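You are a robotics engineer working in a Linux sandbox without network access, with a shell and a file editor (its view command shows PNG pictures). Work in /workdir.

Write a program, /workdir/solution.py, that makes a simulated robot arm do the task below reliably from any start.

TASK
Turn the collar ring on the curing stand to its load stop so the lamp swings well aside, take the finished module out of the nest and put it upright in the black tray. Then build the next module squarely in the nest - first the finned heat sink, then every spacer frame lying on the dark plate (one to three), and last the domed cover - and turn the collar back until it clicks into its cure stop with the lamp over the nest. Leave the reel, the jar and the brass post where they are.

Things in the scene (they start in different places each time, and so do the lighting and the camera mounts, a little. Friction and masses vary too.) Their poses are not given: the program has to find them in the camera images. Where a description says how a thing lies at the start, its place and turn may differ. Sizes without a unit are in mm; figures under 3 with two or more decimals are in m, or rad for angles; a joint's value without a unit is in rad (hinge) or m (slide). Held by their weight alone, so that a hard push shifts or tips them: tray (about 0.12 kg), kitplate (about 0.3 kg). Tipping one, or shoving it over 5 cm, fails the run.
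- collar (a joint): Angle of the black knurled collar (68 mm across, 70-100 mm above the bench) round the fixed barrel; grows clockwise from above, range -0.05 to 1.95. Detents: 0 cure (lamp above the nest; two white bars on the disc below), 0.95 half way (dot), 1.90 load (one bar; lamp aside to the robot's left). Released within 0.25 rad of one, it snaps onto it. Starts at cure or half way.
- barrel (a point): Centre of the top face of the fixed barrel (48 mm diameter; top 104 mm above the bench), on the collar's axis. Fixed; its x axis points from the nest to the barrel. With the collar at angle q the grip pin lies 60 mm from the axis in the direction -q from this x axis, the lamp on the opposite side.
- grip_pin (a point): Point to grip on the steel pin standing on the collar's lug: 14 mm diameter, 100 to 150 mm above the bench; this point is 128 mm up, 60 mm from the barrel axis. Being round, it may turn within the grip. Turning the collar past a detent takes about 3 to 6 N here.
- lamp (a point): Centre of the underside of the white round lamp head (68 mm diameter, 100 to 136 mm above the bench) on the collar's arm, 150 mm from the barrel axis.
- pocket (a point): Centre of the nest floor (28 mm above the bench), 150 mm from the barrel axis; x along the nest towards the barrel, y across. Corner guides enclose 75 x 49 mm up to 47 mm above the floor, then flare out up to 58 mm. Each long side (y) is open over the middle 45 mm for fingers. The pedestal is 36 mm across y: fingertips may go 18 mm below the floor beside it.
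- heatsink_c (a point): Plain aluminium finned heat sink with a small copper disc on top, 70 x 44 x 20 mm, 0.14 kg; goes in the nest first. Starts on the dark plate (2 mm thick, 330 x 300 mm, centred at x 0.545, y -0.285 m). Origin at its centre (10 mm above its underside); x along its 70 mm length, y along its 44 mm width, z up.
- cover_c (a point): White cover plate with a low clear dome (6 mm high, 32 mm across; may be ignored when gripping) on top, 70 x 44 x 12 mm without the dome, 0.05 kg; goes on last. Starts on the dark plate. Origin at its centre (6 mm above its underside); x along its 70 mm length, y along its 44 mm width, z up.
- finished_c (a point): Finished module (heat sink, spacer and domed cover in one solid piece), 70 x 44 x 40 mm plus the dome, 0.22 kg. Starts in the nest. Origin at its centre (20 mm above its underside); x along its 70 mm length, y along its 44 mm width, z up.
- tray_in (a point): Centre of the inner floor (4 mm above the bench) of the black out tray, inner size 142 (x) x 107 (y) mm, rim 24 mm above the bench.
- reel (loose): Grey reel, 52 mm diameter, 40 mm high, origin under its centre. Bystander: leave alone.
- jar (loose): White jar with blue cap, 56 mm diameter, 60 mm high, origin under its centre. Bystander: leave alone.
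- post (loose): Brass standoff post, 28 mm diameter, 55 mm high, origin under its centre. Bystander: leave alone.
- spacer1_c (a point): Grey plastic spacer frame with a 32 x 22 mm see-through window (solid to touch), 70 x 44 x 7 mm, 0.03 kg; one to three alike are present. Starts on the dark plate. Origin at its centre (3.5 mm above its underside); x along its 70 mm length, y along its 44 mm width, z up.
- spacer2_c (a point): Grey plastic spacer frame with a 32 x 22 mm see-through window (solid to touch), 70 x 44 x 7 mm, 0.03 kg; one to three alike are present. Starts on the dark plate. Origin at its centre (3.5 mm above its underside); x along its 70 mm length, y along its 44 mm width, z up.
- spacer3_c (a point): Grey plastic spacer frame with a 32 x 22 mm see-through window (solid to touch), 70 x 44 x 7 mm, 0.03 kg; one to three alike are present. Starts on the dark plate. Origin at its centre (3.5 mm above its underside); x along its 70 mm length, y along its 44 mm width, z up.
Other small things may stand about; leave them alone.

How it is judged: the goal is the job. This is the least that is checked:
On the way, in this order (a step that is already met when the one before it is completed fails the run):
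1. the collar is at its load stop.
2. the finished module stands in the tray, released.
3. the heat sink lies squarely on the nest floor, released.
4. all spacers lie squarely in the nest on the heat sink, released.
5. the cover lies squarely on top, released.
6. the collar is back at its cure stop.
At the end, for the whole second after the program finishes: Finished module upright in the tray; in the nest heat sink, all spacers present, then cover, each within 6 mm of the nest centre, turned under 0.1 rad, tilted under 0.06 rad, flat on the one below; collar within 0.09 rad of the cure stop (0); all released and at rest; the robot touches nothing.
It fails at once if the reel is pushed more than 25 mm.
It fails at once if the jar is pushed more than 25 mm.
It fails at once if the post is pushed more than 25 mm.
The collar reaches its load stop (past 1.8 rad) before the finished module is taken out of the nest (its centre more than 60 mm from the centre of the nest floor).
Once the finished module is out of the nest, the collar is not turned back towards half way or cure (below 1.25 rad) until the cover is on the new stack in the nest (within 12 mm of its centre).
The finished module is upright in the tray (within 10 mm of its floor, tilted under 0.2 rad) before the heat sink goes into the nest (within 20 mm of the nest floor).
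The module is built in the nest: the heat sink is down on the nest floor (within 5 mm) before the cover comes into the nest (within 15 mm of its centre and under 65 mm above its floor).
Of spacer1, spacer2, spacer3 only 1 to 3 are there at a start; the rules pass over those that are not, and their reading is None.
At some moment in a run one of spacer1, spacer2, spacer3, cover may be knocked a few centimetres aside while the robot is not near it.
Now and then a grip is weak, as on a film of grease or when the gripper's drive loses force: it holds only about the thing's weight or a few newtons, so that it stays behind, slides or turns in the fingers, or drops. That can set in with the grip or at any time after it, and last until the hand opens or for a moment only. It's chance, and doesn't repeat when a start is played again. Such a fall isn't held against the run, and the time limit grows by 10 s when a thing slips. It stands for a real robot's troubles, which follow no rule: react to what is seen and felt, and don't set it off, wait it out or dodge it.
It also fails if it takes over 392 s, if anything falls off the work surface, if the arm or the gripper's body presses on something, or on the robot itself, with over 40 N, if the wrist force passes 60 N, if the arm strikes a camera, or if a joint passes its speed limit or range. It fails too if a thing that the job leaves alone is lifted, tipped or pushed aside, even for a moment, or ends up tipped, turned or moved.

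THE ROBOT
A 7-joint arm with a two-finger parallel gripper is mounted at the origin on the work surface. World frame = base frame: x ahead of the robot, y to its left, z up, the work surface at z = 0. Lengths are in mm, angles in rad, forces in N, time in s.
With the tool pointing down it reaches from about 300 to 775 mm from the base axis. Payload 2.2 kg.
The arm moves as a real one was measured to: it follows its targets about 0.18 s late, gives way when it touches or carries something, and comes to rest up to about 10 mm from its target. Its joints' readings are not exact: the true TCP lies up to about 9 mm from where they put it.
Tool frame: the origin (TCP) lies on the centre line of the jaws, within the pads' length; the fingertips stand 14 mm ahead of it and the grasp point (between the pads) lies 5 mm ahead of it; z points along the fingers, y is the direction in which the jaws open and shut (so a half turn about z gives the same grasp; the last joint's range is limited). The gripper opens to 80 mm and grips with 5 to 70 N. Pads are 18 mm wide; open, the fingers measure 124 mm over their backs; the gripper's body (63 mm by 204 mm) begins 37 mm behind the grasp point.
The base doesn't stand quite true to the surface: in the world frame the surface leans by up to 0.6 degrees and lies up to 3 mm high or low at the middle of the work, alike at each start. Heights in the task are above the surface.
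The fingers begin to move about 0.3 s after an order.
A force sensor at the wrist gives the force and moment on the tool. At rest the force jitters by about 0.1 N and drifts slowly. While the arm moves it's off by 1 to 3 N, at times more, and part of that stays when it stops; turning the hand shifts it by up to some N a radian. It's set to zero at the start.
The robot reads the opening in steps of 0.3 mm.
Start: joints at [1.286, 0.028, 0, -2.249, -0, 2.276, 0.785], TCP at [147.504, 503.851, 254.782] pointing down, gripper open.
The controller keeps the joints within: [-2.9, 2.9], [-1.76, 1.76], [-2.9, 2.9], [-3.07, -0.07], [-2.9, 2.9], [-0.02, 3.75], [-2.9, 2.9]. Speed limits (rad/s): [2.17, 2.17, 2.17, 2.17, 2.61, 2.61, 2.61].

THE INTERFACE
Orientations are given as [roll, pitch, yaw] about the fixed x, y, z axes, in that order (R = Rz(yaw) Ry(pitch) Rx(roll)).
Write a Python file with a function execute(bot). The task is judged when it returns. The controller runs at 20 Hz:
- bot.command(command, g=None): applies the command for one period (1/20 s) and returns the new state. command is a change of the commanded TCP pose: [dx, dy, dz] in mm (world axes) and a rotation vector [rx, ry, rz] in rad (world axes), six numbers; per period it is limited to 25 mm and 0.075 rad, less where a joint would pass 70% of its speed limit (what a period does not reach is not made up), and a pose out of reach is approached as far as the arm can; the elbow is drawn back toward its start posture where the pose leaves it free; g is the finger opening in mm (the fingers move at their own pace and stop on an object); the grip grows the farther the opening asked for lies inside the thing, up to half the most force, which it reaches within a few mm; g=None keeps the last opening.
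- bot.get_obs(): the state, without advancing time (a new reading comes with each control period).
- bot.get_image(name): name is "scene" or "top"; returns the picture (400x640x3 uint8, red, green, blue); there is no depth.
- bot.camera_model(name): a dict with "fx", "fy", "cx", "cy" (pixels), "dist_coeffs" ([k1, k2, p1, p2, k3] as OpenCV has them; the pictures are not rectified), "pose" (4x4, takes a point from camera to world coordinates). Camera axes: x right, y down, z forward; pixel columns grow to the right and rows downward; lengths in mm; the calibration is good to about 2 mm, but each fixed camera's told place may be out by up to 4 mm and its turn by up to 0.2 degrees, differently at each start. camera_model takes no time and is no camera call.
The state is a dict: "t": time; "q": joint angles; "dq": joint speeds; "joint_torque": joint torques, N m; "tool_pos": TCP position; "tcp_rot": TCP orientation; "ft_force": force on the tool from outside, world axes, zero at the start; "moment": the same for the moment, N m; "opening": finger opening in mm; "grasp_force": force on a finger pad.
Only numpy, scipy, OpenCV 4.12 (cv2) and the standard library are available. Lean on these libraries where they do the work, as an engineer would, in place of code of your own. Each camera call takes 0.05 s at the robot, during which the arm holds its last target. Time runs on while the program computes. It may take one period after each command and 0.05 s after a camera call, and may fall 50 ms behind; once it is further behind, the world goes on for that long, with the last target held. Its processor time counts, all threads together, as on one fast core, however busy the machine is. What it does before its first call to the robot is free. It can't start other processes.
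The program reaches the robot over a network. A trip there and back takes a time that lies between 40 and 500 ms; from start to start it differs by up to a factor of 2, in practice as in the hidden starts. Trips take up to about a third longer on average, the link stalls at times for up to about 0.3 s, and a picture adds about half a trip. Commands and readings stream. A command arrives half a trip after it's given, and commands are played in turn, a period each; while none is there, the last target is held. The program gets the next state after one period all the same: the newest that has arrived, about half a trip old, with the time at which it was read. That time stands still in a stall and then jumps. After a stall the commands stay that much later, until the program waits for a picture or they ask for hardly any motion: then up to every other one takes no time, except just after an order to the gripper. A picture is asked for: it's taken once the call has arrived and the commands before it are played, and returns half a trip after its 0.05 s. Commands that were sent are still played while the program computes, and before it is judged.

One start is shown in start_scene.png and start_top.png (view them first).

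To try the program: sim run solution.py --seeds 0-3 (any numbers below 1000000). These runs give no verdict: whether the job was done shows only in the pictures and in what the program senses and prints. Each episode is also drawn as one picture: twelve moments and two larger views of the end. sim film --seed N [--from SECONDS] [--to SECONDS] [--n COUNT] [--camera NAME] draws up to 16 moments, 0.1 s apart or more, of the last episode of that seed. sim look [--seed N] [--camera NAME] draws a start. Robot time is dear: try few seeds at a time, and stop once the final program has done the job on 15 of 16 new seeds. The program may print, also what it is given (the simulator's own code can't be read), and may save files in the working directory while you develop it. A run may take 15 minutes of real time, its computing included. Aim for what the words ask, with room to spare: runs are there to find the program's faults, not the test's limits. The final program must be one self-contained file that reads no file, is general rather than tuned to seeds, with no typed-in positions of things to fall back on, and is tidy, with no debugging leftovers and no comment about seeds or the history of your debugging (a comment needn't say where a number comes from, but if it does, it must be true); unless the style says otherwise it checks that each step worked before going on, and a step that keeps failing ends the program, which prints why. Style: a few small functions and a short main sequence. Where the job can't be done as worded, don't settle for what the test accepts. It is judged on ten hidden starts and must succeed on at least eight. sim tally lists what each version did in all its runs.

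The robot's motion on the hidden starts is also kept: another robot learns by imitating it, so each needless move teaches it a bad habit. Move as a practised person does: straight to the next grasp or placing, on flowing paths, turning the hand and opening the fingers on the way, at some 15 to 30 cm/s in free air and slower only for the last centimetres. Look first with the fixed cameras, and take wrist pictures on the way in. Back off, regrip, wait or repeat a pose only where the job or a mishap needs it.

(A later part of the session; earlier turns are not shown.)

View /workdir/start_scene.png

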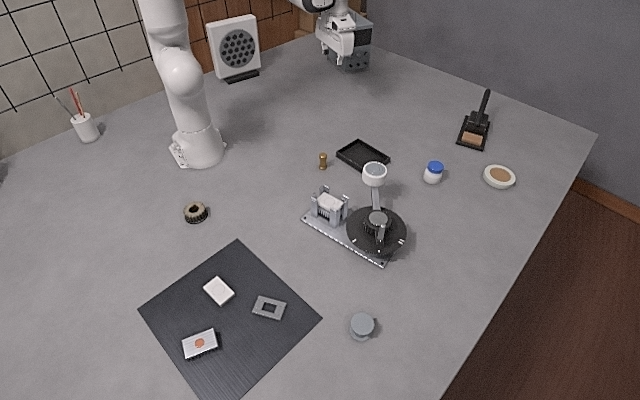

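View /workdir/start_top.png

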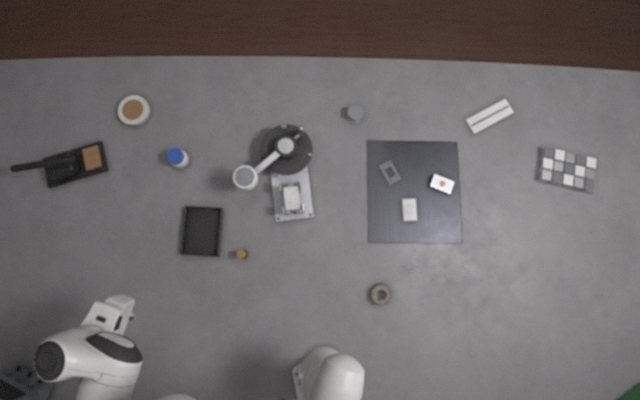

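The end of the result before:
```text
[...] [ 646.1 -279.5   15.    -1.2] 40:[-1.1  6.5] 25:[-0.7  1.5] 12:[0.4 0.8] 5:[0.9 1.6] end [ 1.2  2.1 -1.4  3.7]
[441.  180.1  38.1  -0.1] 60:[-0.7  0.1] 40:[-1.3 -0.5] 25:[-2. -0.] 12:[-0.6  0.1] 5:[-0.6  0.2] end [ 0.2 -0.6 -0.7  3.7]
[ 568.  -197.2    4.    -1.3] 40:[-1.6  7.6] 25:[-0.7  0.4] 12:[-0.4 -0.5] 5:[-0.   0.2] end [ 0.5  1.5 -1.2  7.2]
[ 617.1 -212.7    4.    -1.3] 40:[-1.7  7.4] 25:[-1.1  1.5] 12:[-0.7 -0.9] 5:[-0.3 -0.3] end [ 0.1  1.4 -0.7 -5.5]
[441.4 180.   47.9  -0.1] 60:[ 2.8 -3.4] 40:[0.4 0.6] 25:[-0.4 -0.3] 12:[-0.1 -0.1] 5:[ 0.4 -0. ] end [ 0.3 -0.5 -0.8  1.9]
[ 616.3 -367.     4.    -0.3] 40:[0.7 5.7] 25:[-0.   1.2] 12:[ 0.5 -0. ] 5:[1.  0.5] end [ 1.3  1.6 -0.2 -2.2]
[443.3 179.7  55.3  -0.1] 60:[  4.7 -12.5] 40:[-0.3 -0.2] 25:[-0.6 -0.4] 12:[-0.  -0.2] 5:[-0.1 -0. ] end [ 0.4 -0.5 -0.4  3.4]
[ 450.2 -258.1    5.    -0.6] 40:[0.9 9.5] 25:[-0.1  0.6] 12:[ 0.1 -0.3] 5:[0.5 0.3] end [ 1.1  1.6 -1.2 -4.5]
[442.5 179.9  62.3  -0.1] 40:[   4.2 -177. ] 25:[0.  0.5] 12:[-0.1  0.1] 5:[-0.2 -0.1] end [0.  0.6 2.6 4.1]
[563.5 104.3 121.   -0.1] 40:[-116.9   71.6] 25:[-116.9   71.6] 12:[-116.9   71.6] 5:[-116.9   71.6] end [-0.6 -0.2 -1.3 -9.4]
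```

```bash
cd /workdir; cat > dev/ends.py <<'E'
import cv2,sys,numpy as np
ims=[cv2.putText(cv2.imread(f)[675:].copy(),f.split('_')[-1],(10,440),0,1,(0,255,255),2) for f in sys.argv[2:]]
cv2.imwrite(sys.argv[1],np.vstack(ims))
E
python3 dev/ends.py pics/e1.png pics/film_43_10{0,1,2,3}.png; python3 dev/ends.py pics/e2.png pics/film_47_10{5,6,7}.png
```

View /workdir/pics/e1.png

View /workdir/pics/e2.png

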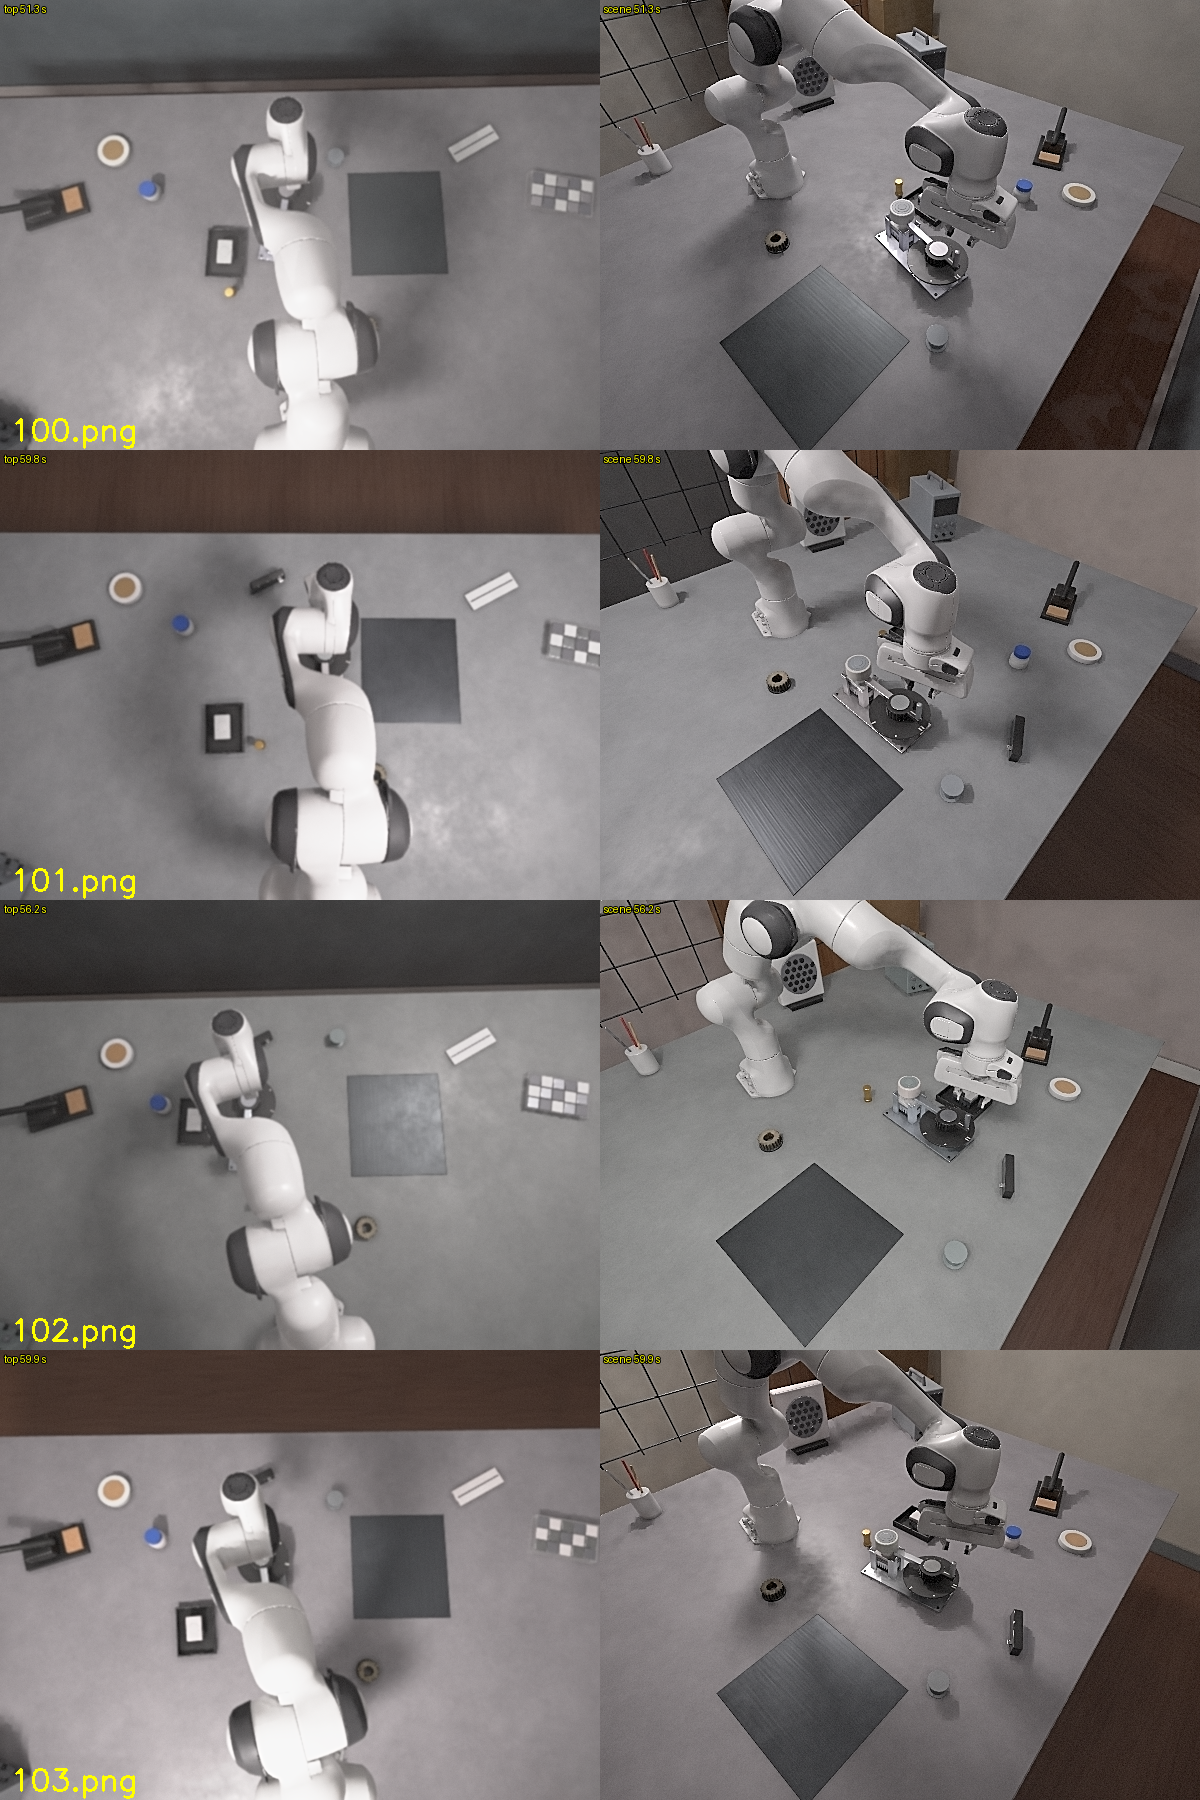

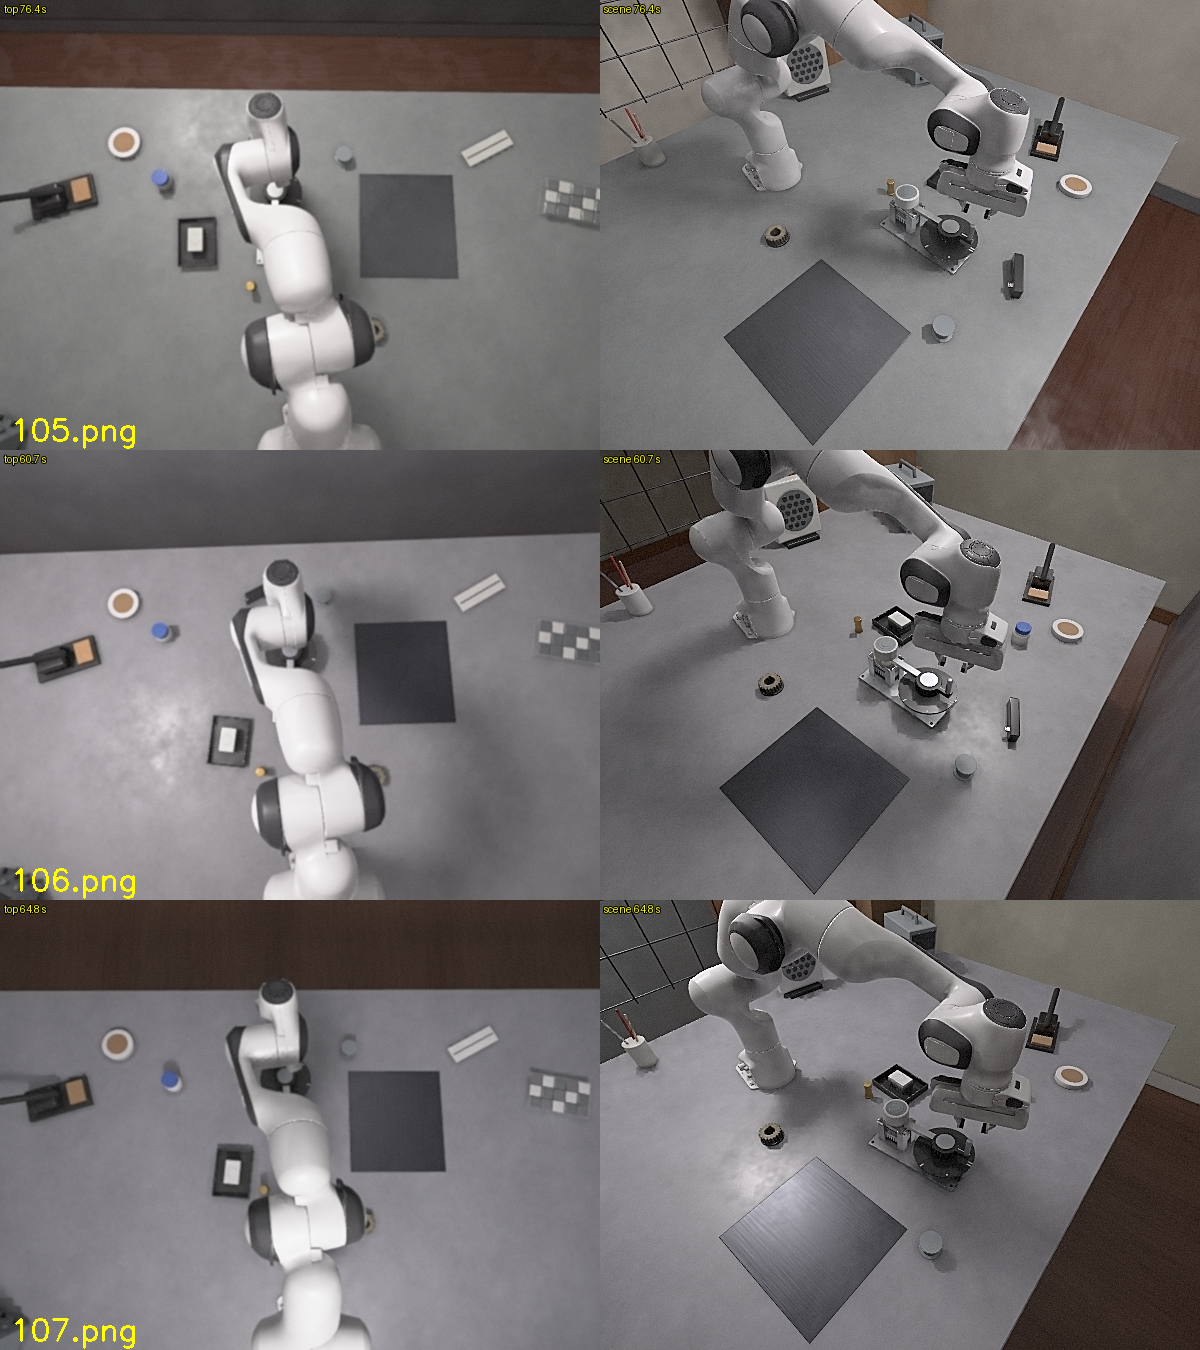

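```bash
cd /workdir; sim run solution.py --seeds 108-111
```

```text
seed 108: ran (59.4 s, 0.43 s of it while the program computed)
  peaks (forces smoothed over 0.04 s; joint_speed as a share of its limit): {'wrist_N': 9.04, 'joint_speed': 0.49}
  printed:
    done: the new module has 2 spacer(s) and the lamp is over it
seed 109: ran (75.83 s, 0.27 s of it while the program computed)
  peaks (forces smoothed over 0.04 s; joint_speed as a share of its limit): {'wrist_N': 12.36, 'joint_speed': 0.46}
  printed:
    unloading the module: it touched down 8 mm early
    stacking the spacer: it slipped from the fingers
    the spacer lies 2 mm from where it was
    done: the new module has 2 spacer(s) and the lamp is over it
seed 110: ran (78.87 s, 0.84 s of it while the program computed)
  peaks (forces smoothed over 0.04 s; joint_speed as a share of its limit): {'wrist_N': 9.7, 'joint_speed': 0.53}
  printed:
    stacking the spacer: it slipped from the fingers
    the spacer lies 320 mm from where it was
    done: the new module has 2 spacer(s) and the lamp is over it
seed 111: ran (81.09 s, 0.4 s of it while the program computed)
  peaks (forces smoothed over 0.04 s; joint_speed as a share of its limit): {'wrist_N': 7.85, 'joint_speed': 0.49}
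  printed:
    unloading the module: it touched down 5 mm early
    the spacer lies 69 mm from where it was
    stacking the cover: it had to be drawn into the clear
    the cover lies 51 mm from where it was
    stacking the cover: it had to be drawn into the clear
    the cover lies 51 mm from where it was
    done: the new module has 1 spacer(s) and the lamp is over it
seed 108 drawn, picture: /workdir/pics/film_52_108.png
seed 109 drawn, picture: /workdir/pics/film_52_109.png
seed 110 drawn, picture: /workdir/pics/film_52_110.png
seed 111 drawn, picture: /workdir/pics/film_52_111.png
4 run
```

View /workdir/pics/film_52_111.png

View /workdir/pics/film_52_109.png

View /workdir/pics/film_52_110.png

```bash
cd /workdir; sim tally | tail -3
```

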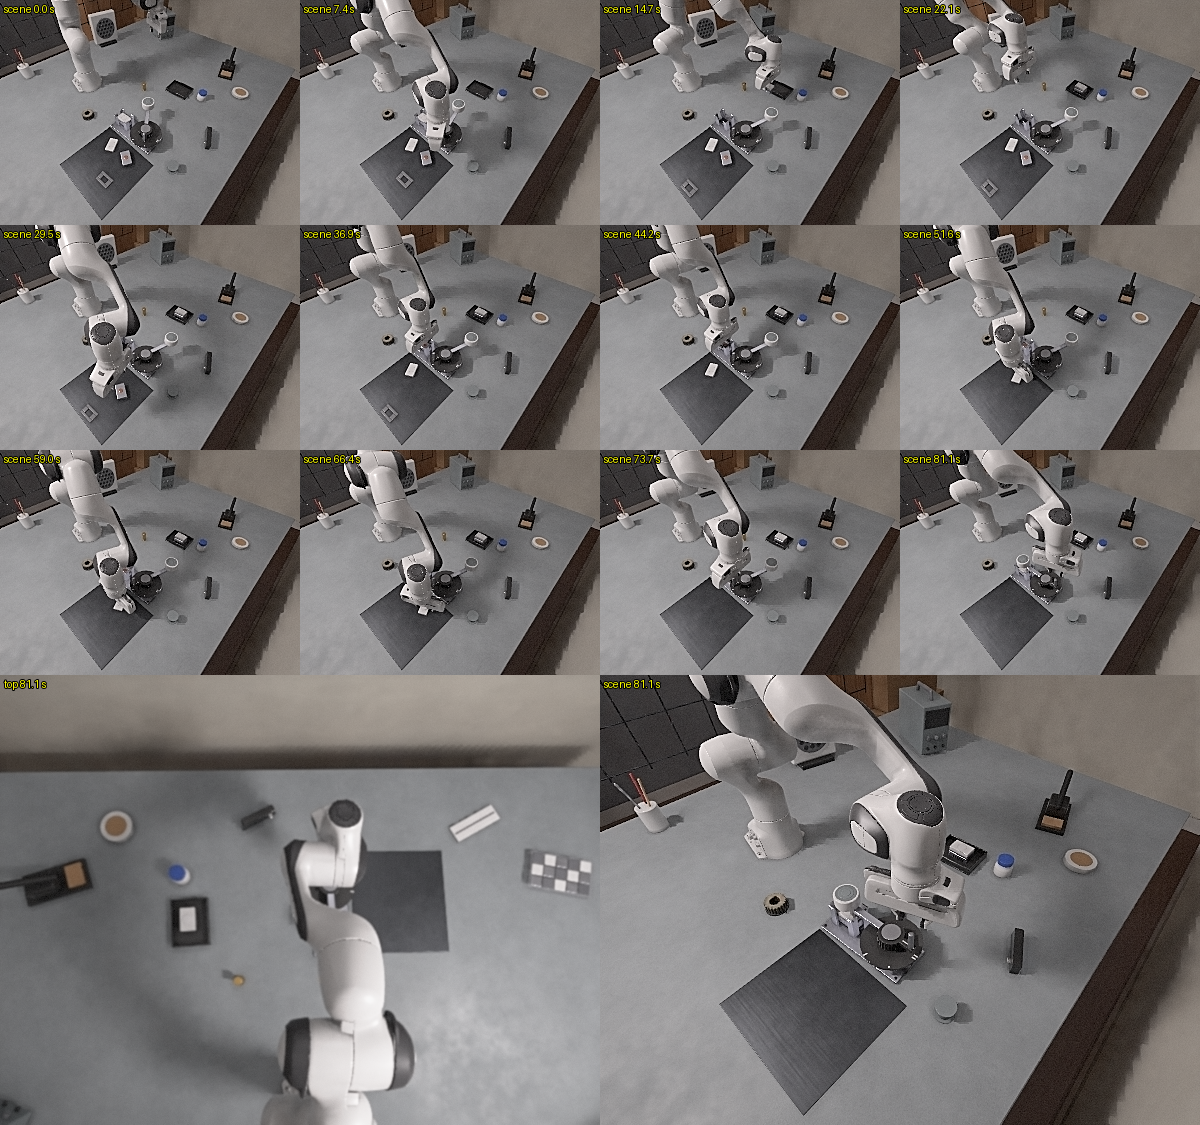

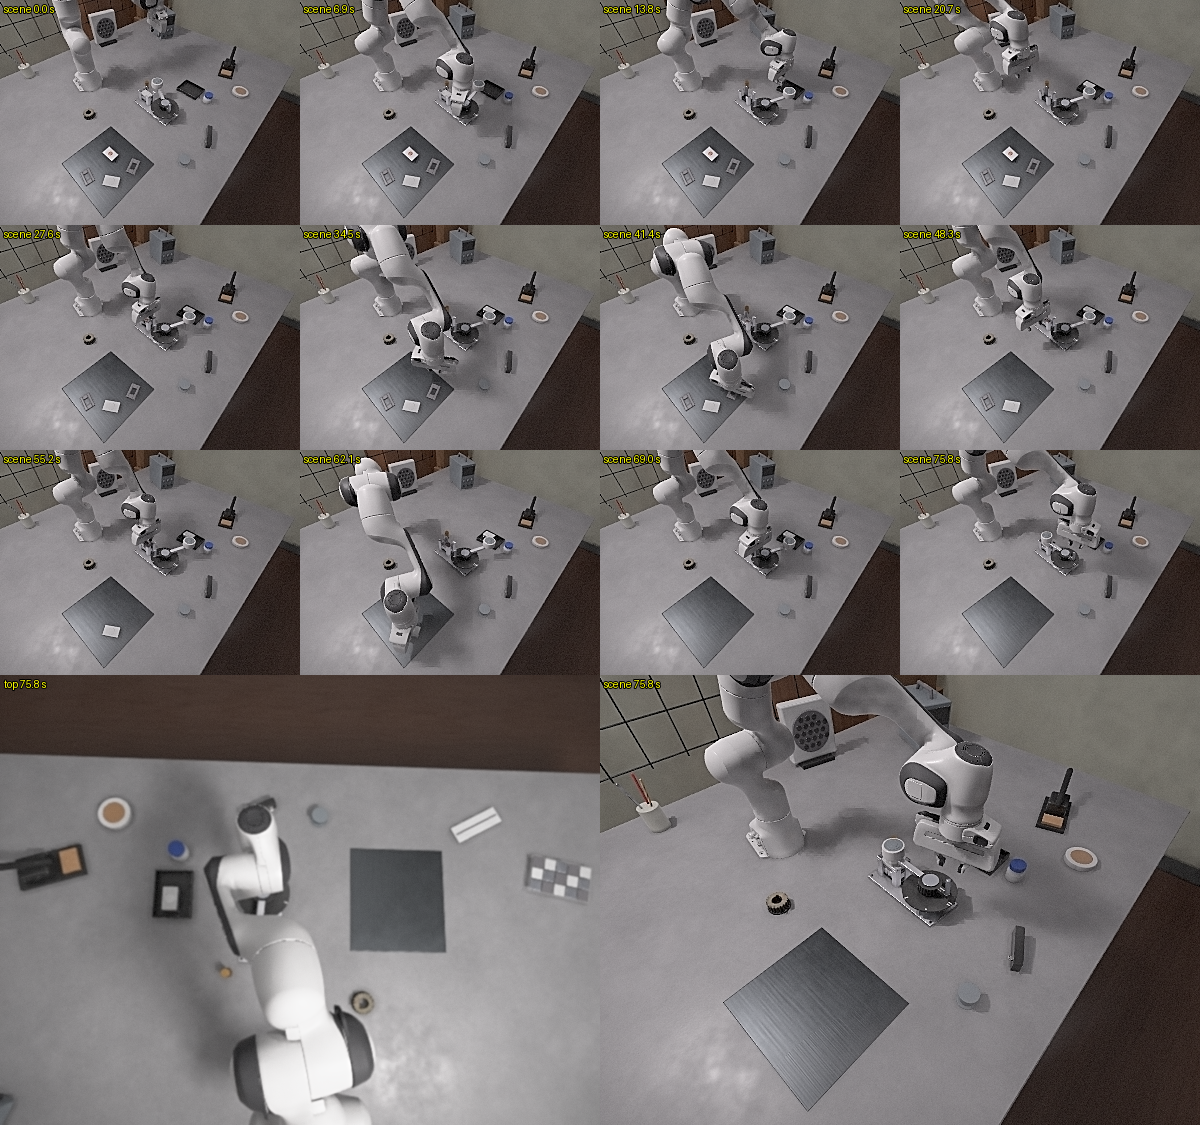

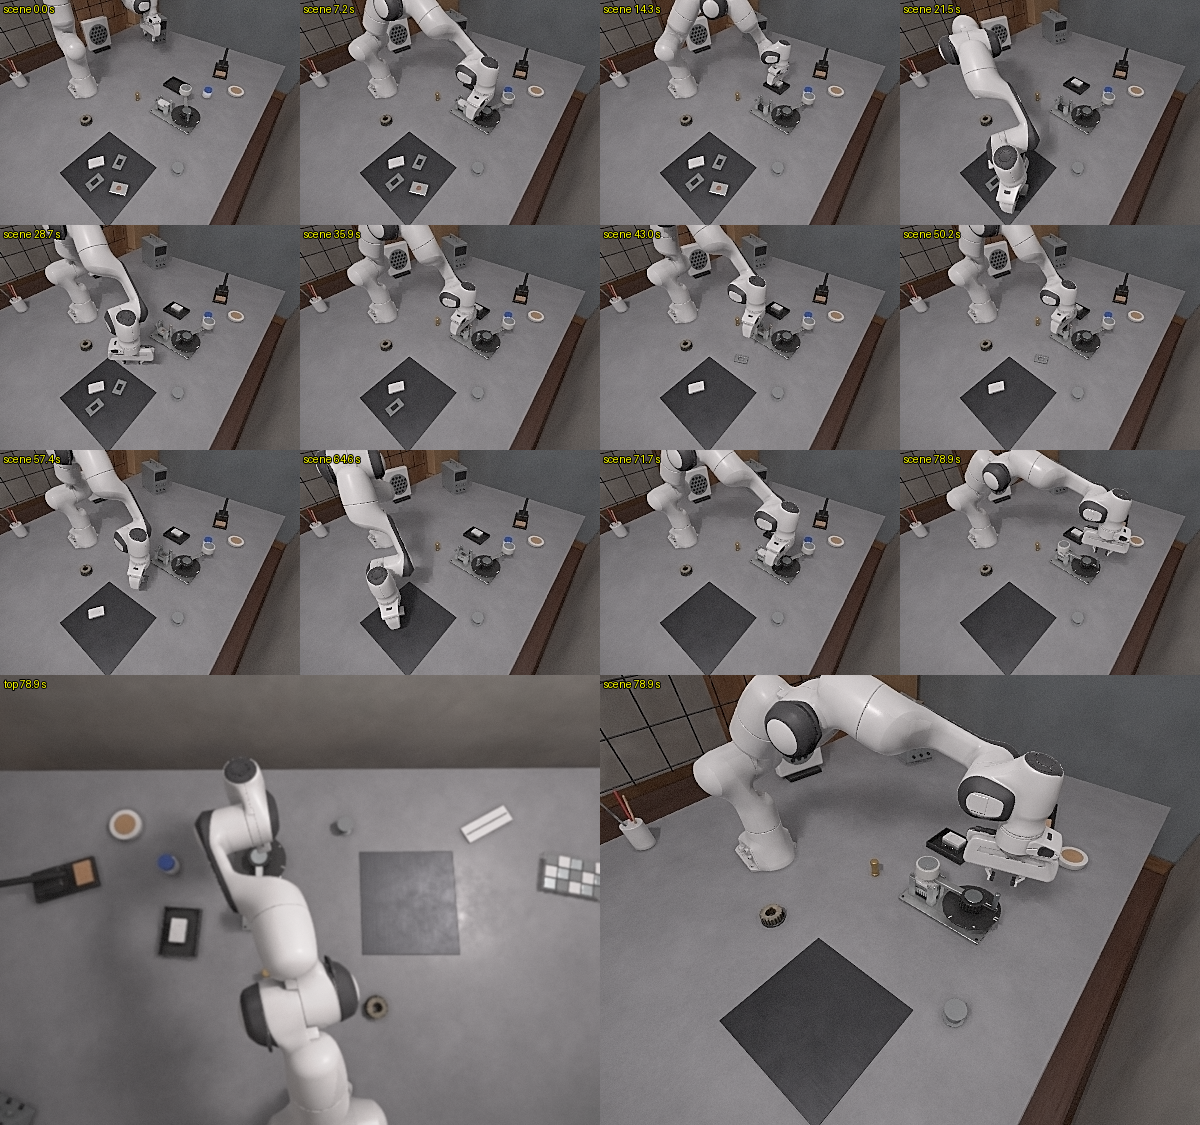

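```text
version 14, dev/try.py: 2 runs, on seeds 8-9; peak wrist force 14 N, highest fall 3 mm, largest shift of a thing to be left alone 0 mm
version 15, solution.py as it stands: 12 runs, on seeds 100-111; peak wrist force 13 N, highest fall 62 mm, largest shift of a thing to be left alone 0 mm
version 16, dev/try.py: 1 runs, on seeds 104; peak wrist force 11 N, highest fall 0 mm, largest shift of a thing to be left alone 0 mm
```

```bash
cd /workdir; sim film --seed 111 --from 12 --to 21 --n 16; sim film --seed 109 --from 11 --to 19 --n 16; sim film --seed 111 --from 48 --to 68 --n 16
```

```text
picture: /workdir/pics/part_2_111.png
picture: /workdir/pics/part_3_109.png
picture: /workdir/pics/part_4_111.png
```

View /workdir/pics/part_2_111.png

View /workdir/pics/part_3_109.png

View /workdir/pics/part_4_111.png

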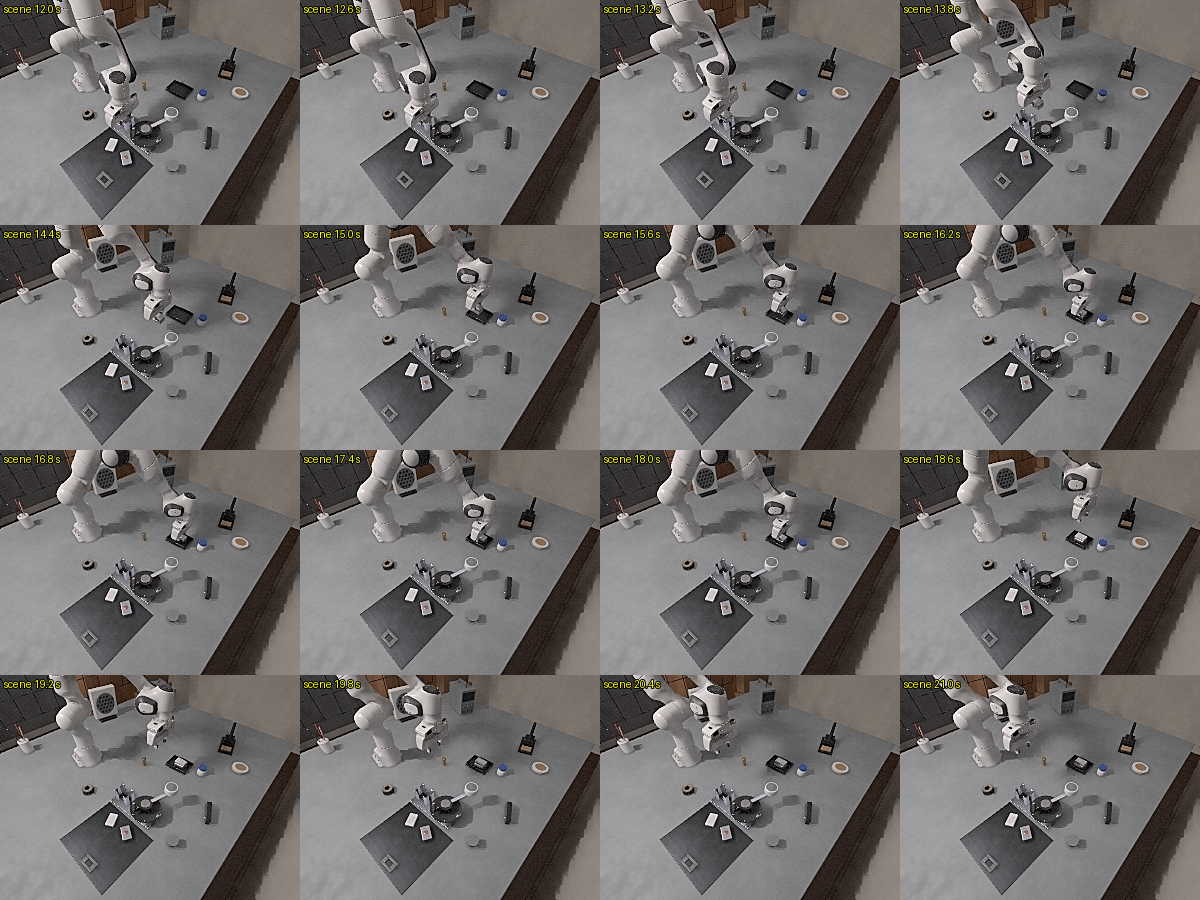

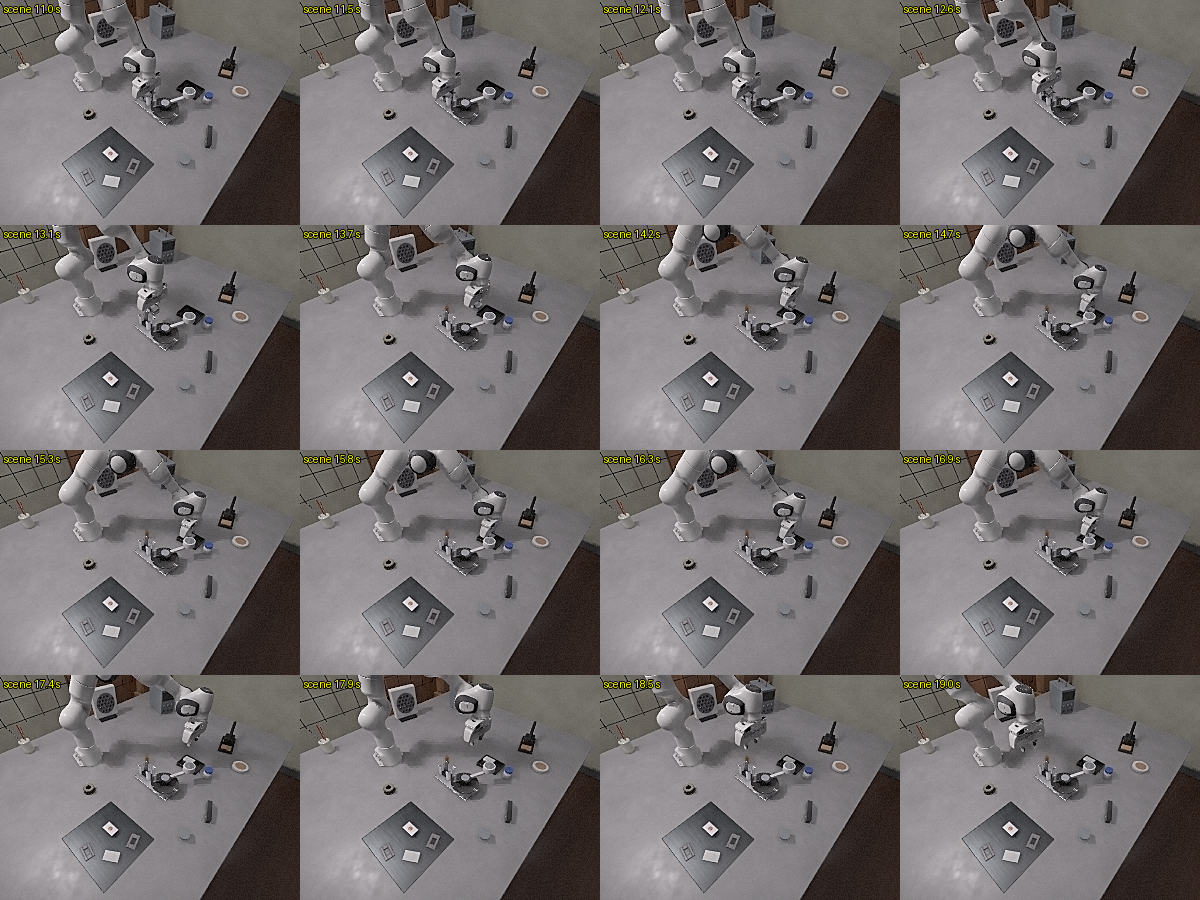

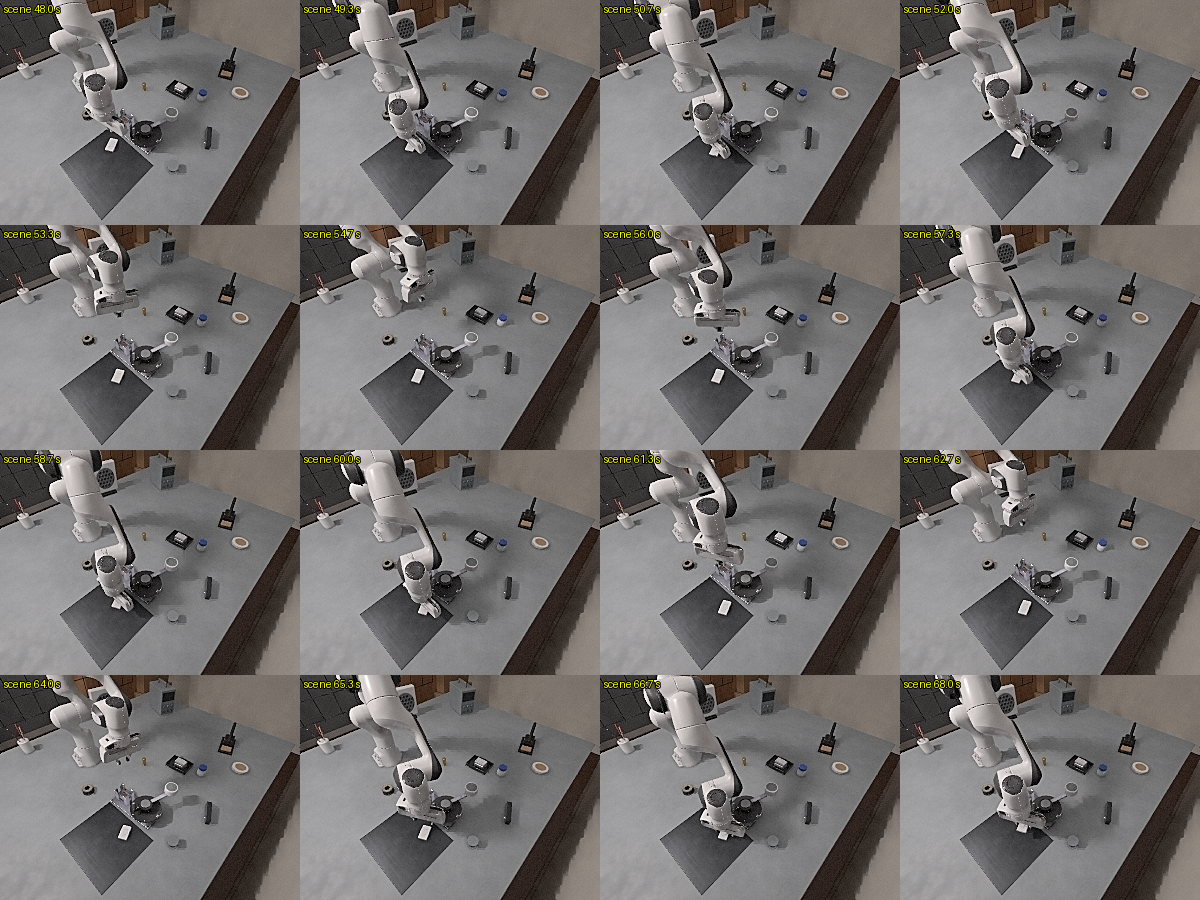

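```bash
cd /workdir; (cat solution.py dev/wrap.py; echo "PLAN={}
def check_waiting_parts(cell):
    cell.arm.await_open(); raise Failure('test ends here')") > dev/try.py; sim run dev/try.py --seeds 109,111
```

```text
seed 109: ran (17.87 s, 0.26 s of it while the program computed)
  peaks (forces smoothed over 0.04 s; joint_speed as a share of its limit): {'wrist_N': 5.79, 'joint_speed': 0.45}
  printed:
    /workdir/data/run_91530.pkl
      seat 15.4 module [ 1.32 -1.69  2.97  0.  ] 1.5 [-0.6 -0.4  1.9]
    stopped: test ends here
seed 111: ran (18.67 s, 0.26 s of it while the program computed)
  peaks (forces smoothed over 0.04 s; joint_speed as a share of its limit): {'wrist_N': 6.76, 'joint_speed': 0.37}
  printed:
    /workdir/data/run_91239.pkl
      seat 16.2 module [ 1.98 -1.12  4.18  0.01] 2.7 [-1.  -0.6  3.2]
    stopped: test ends here
seed 109 drawn, picture: /workdir/pics/film_54_109.png
seed 111 drawn, picture: /workdir/pics/film_54_111.png
2 run
```

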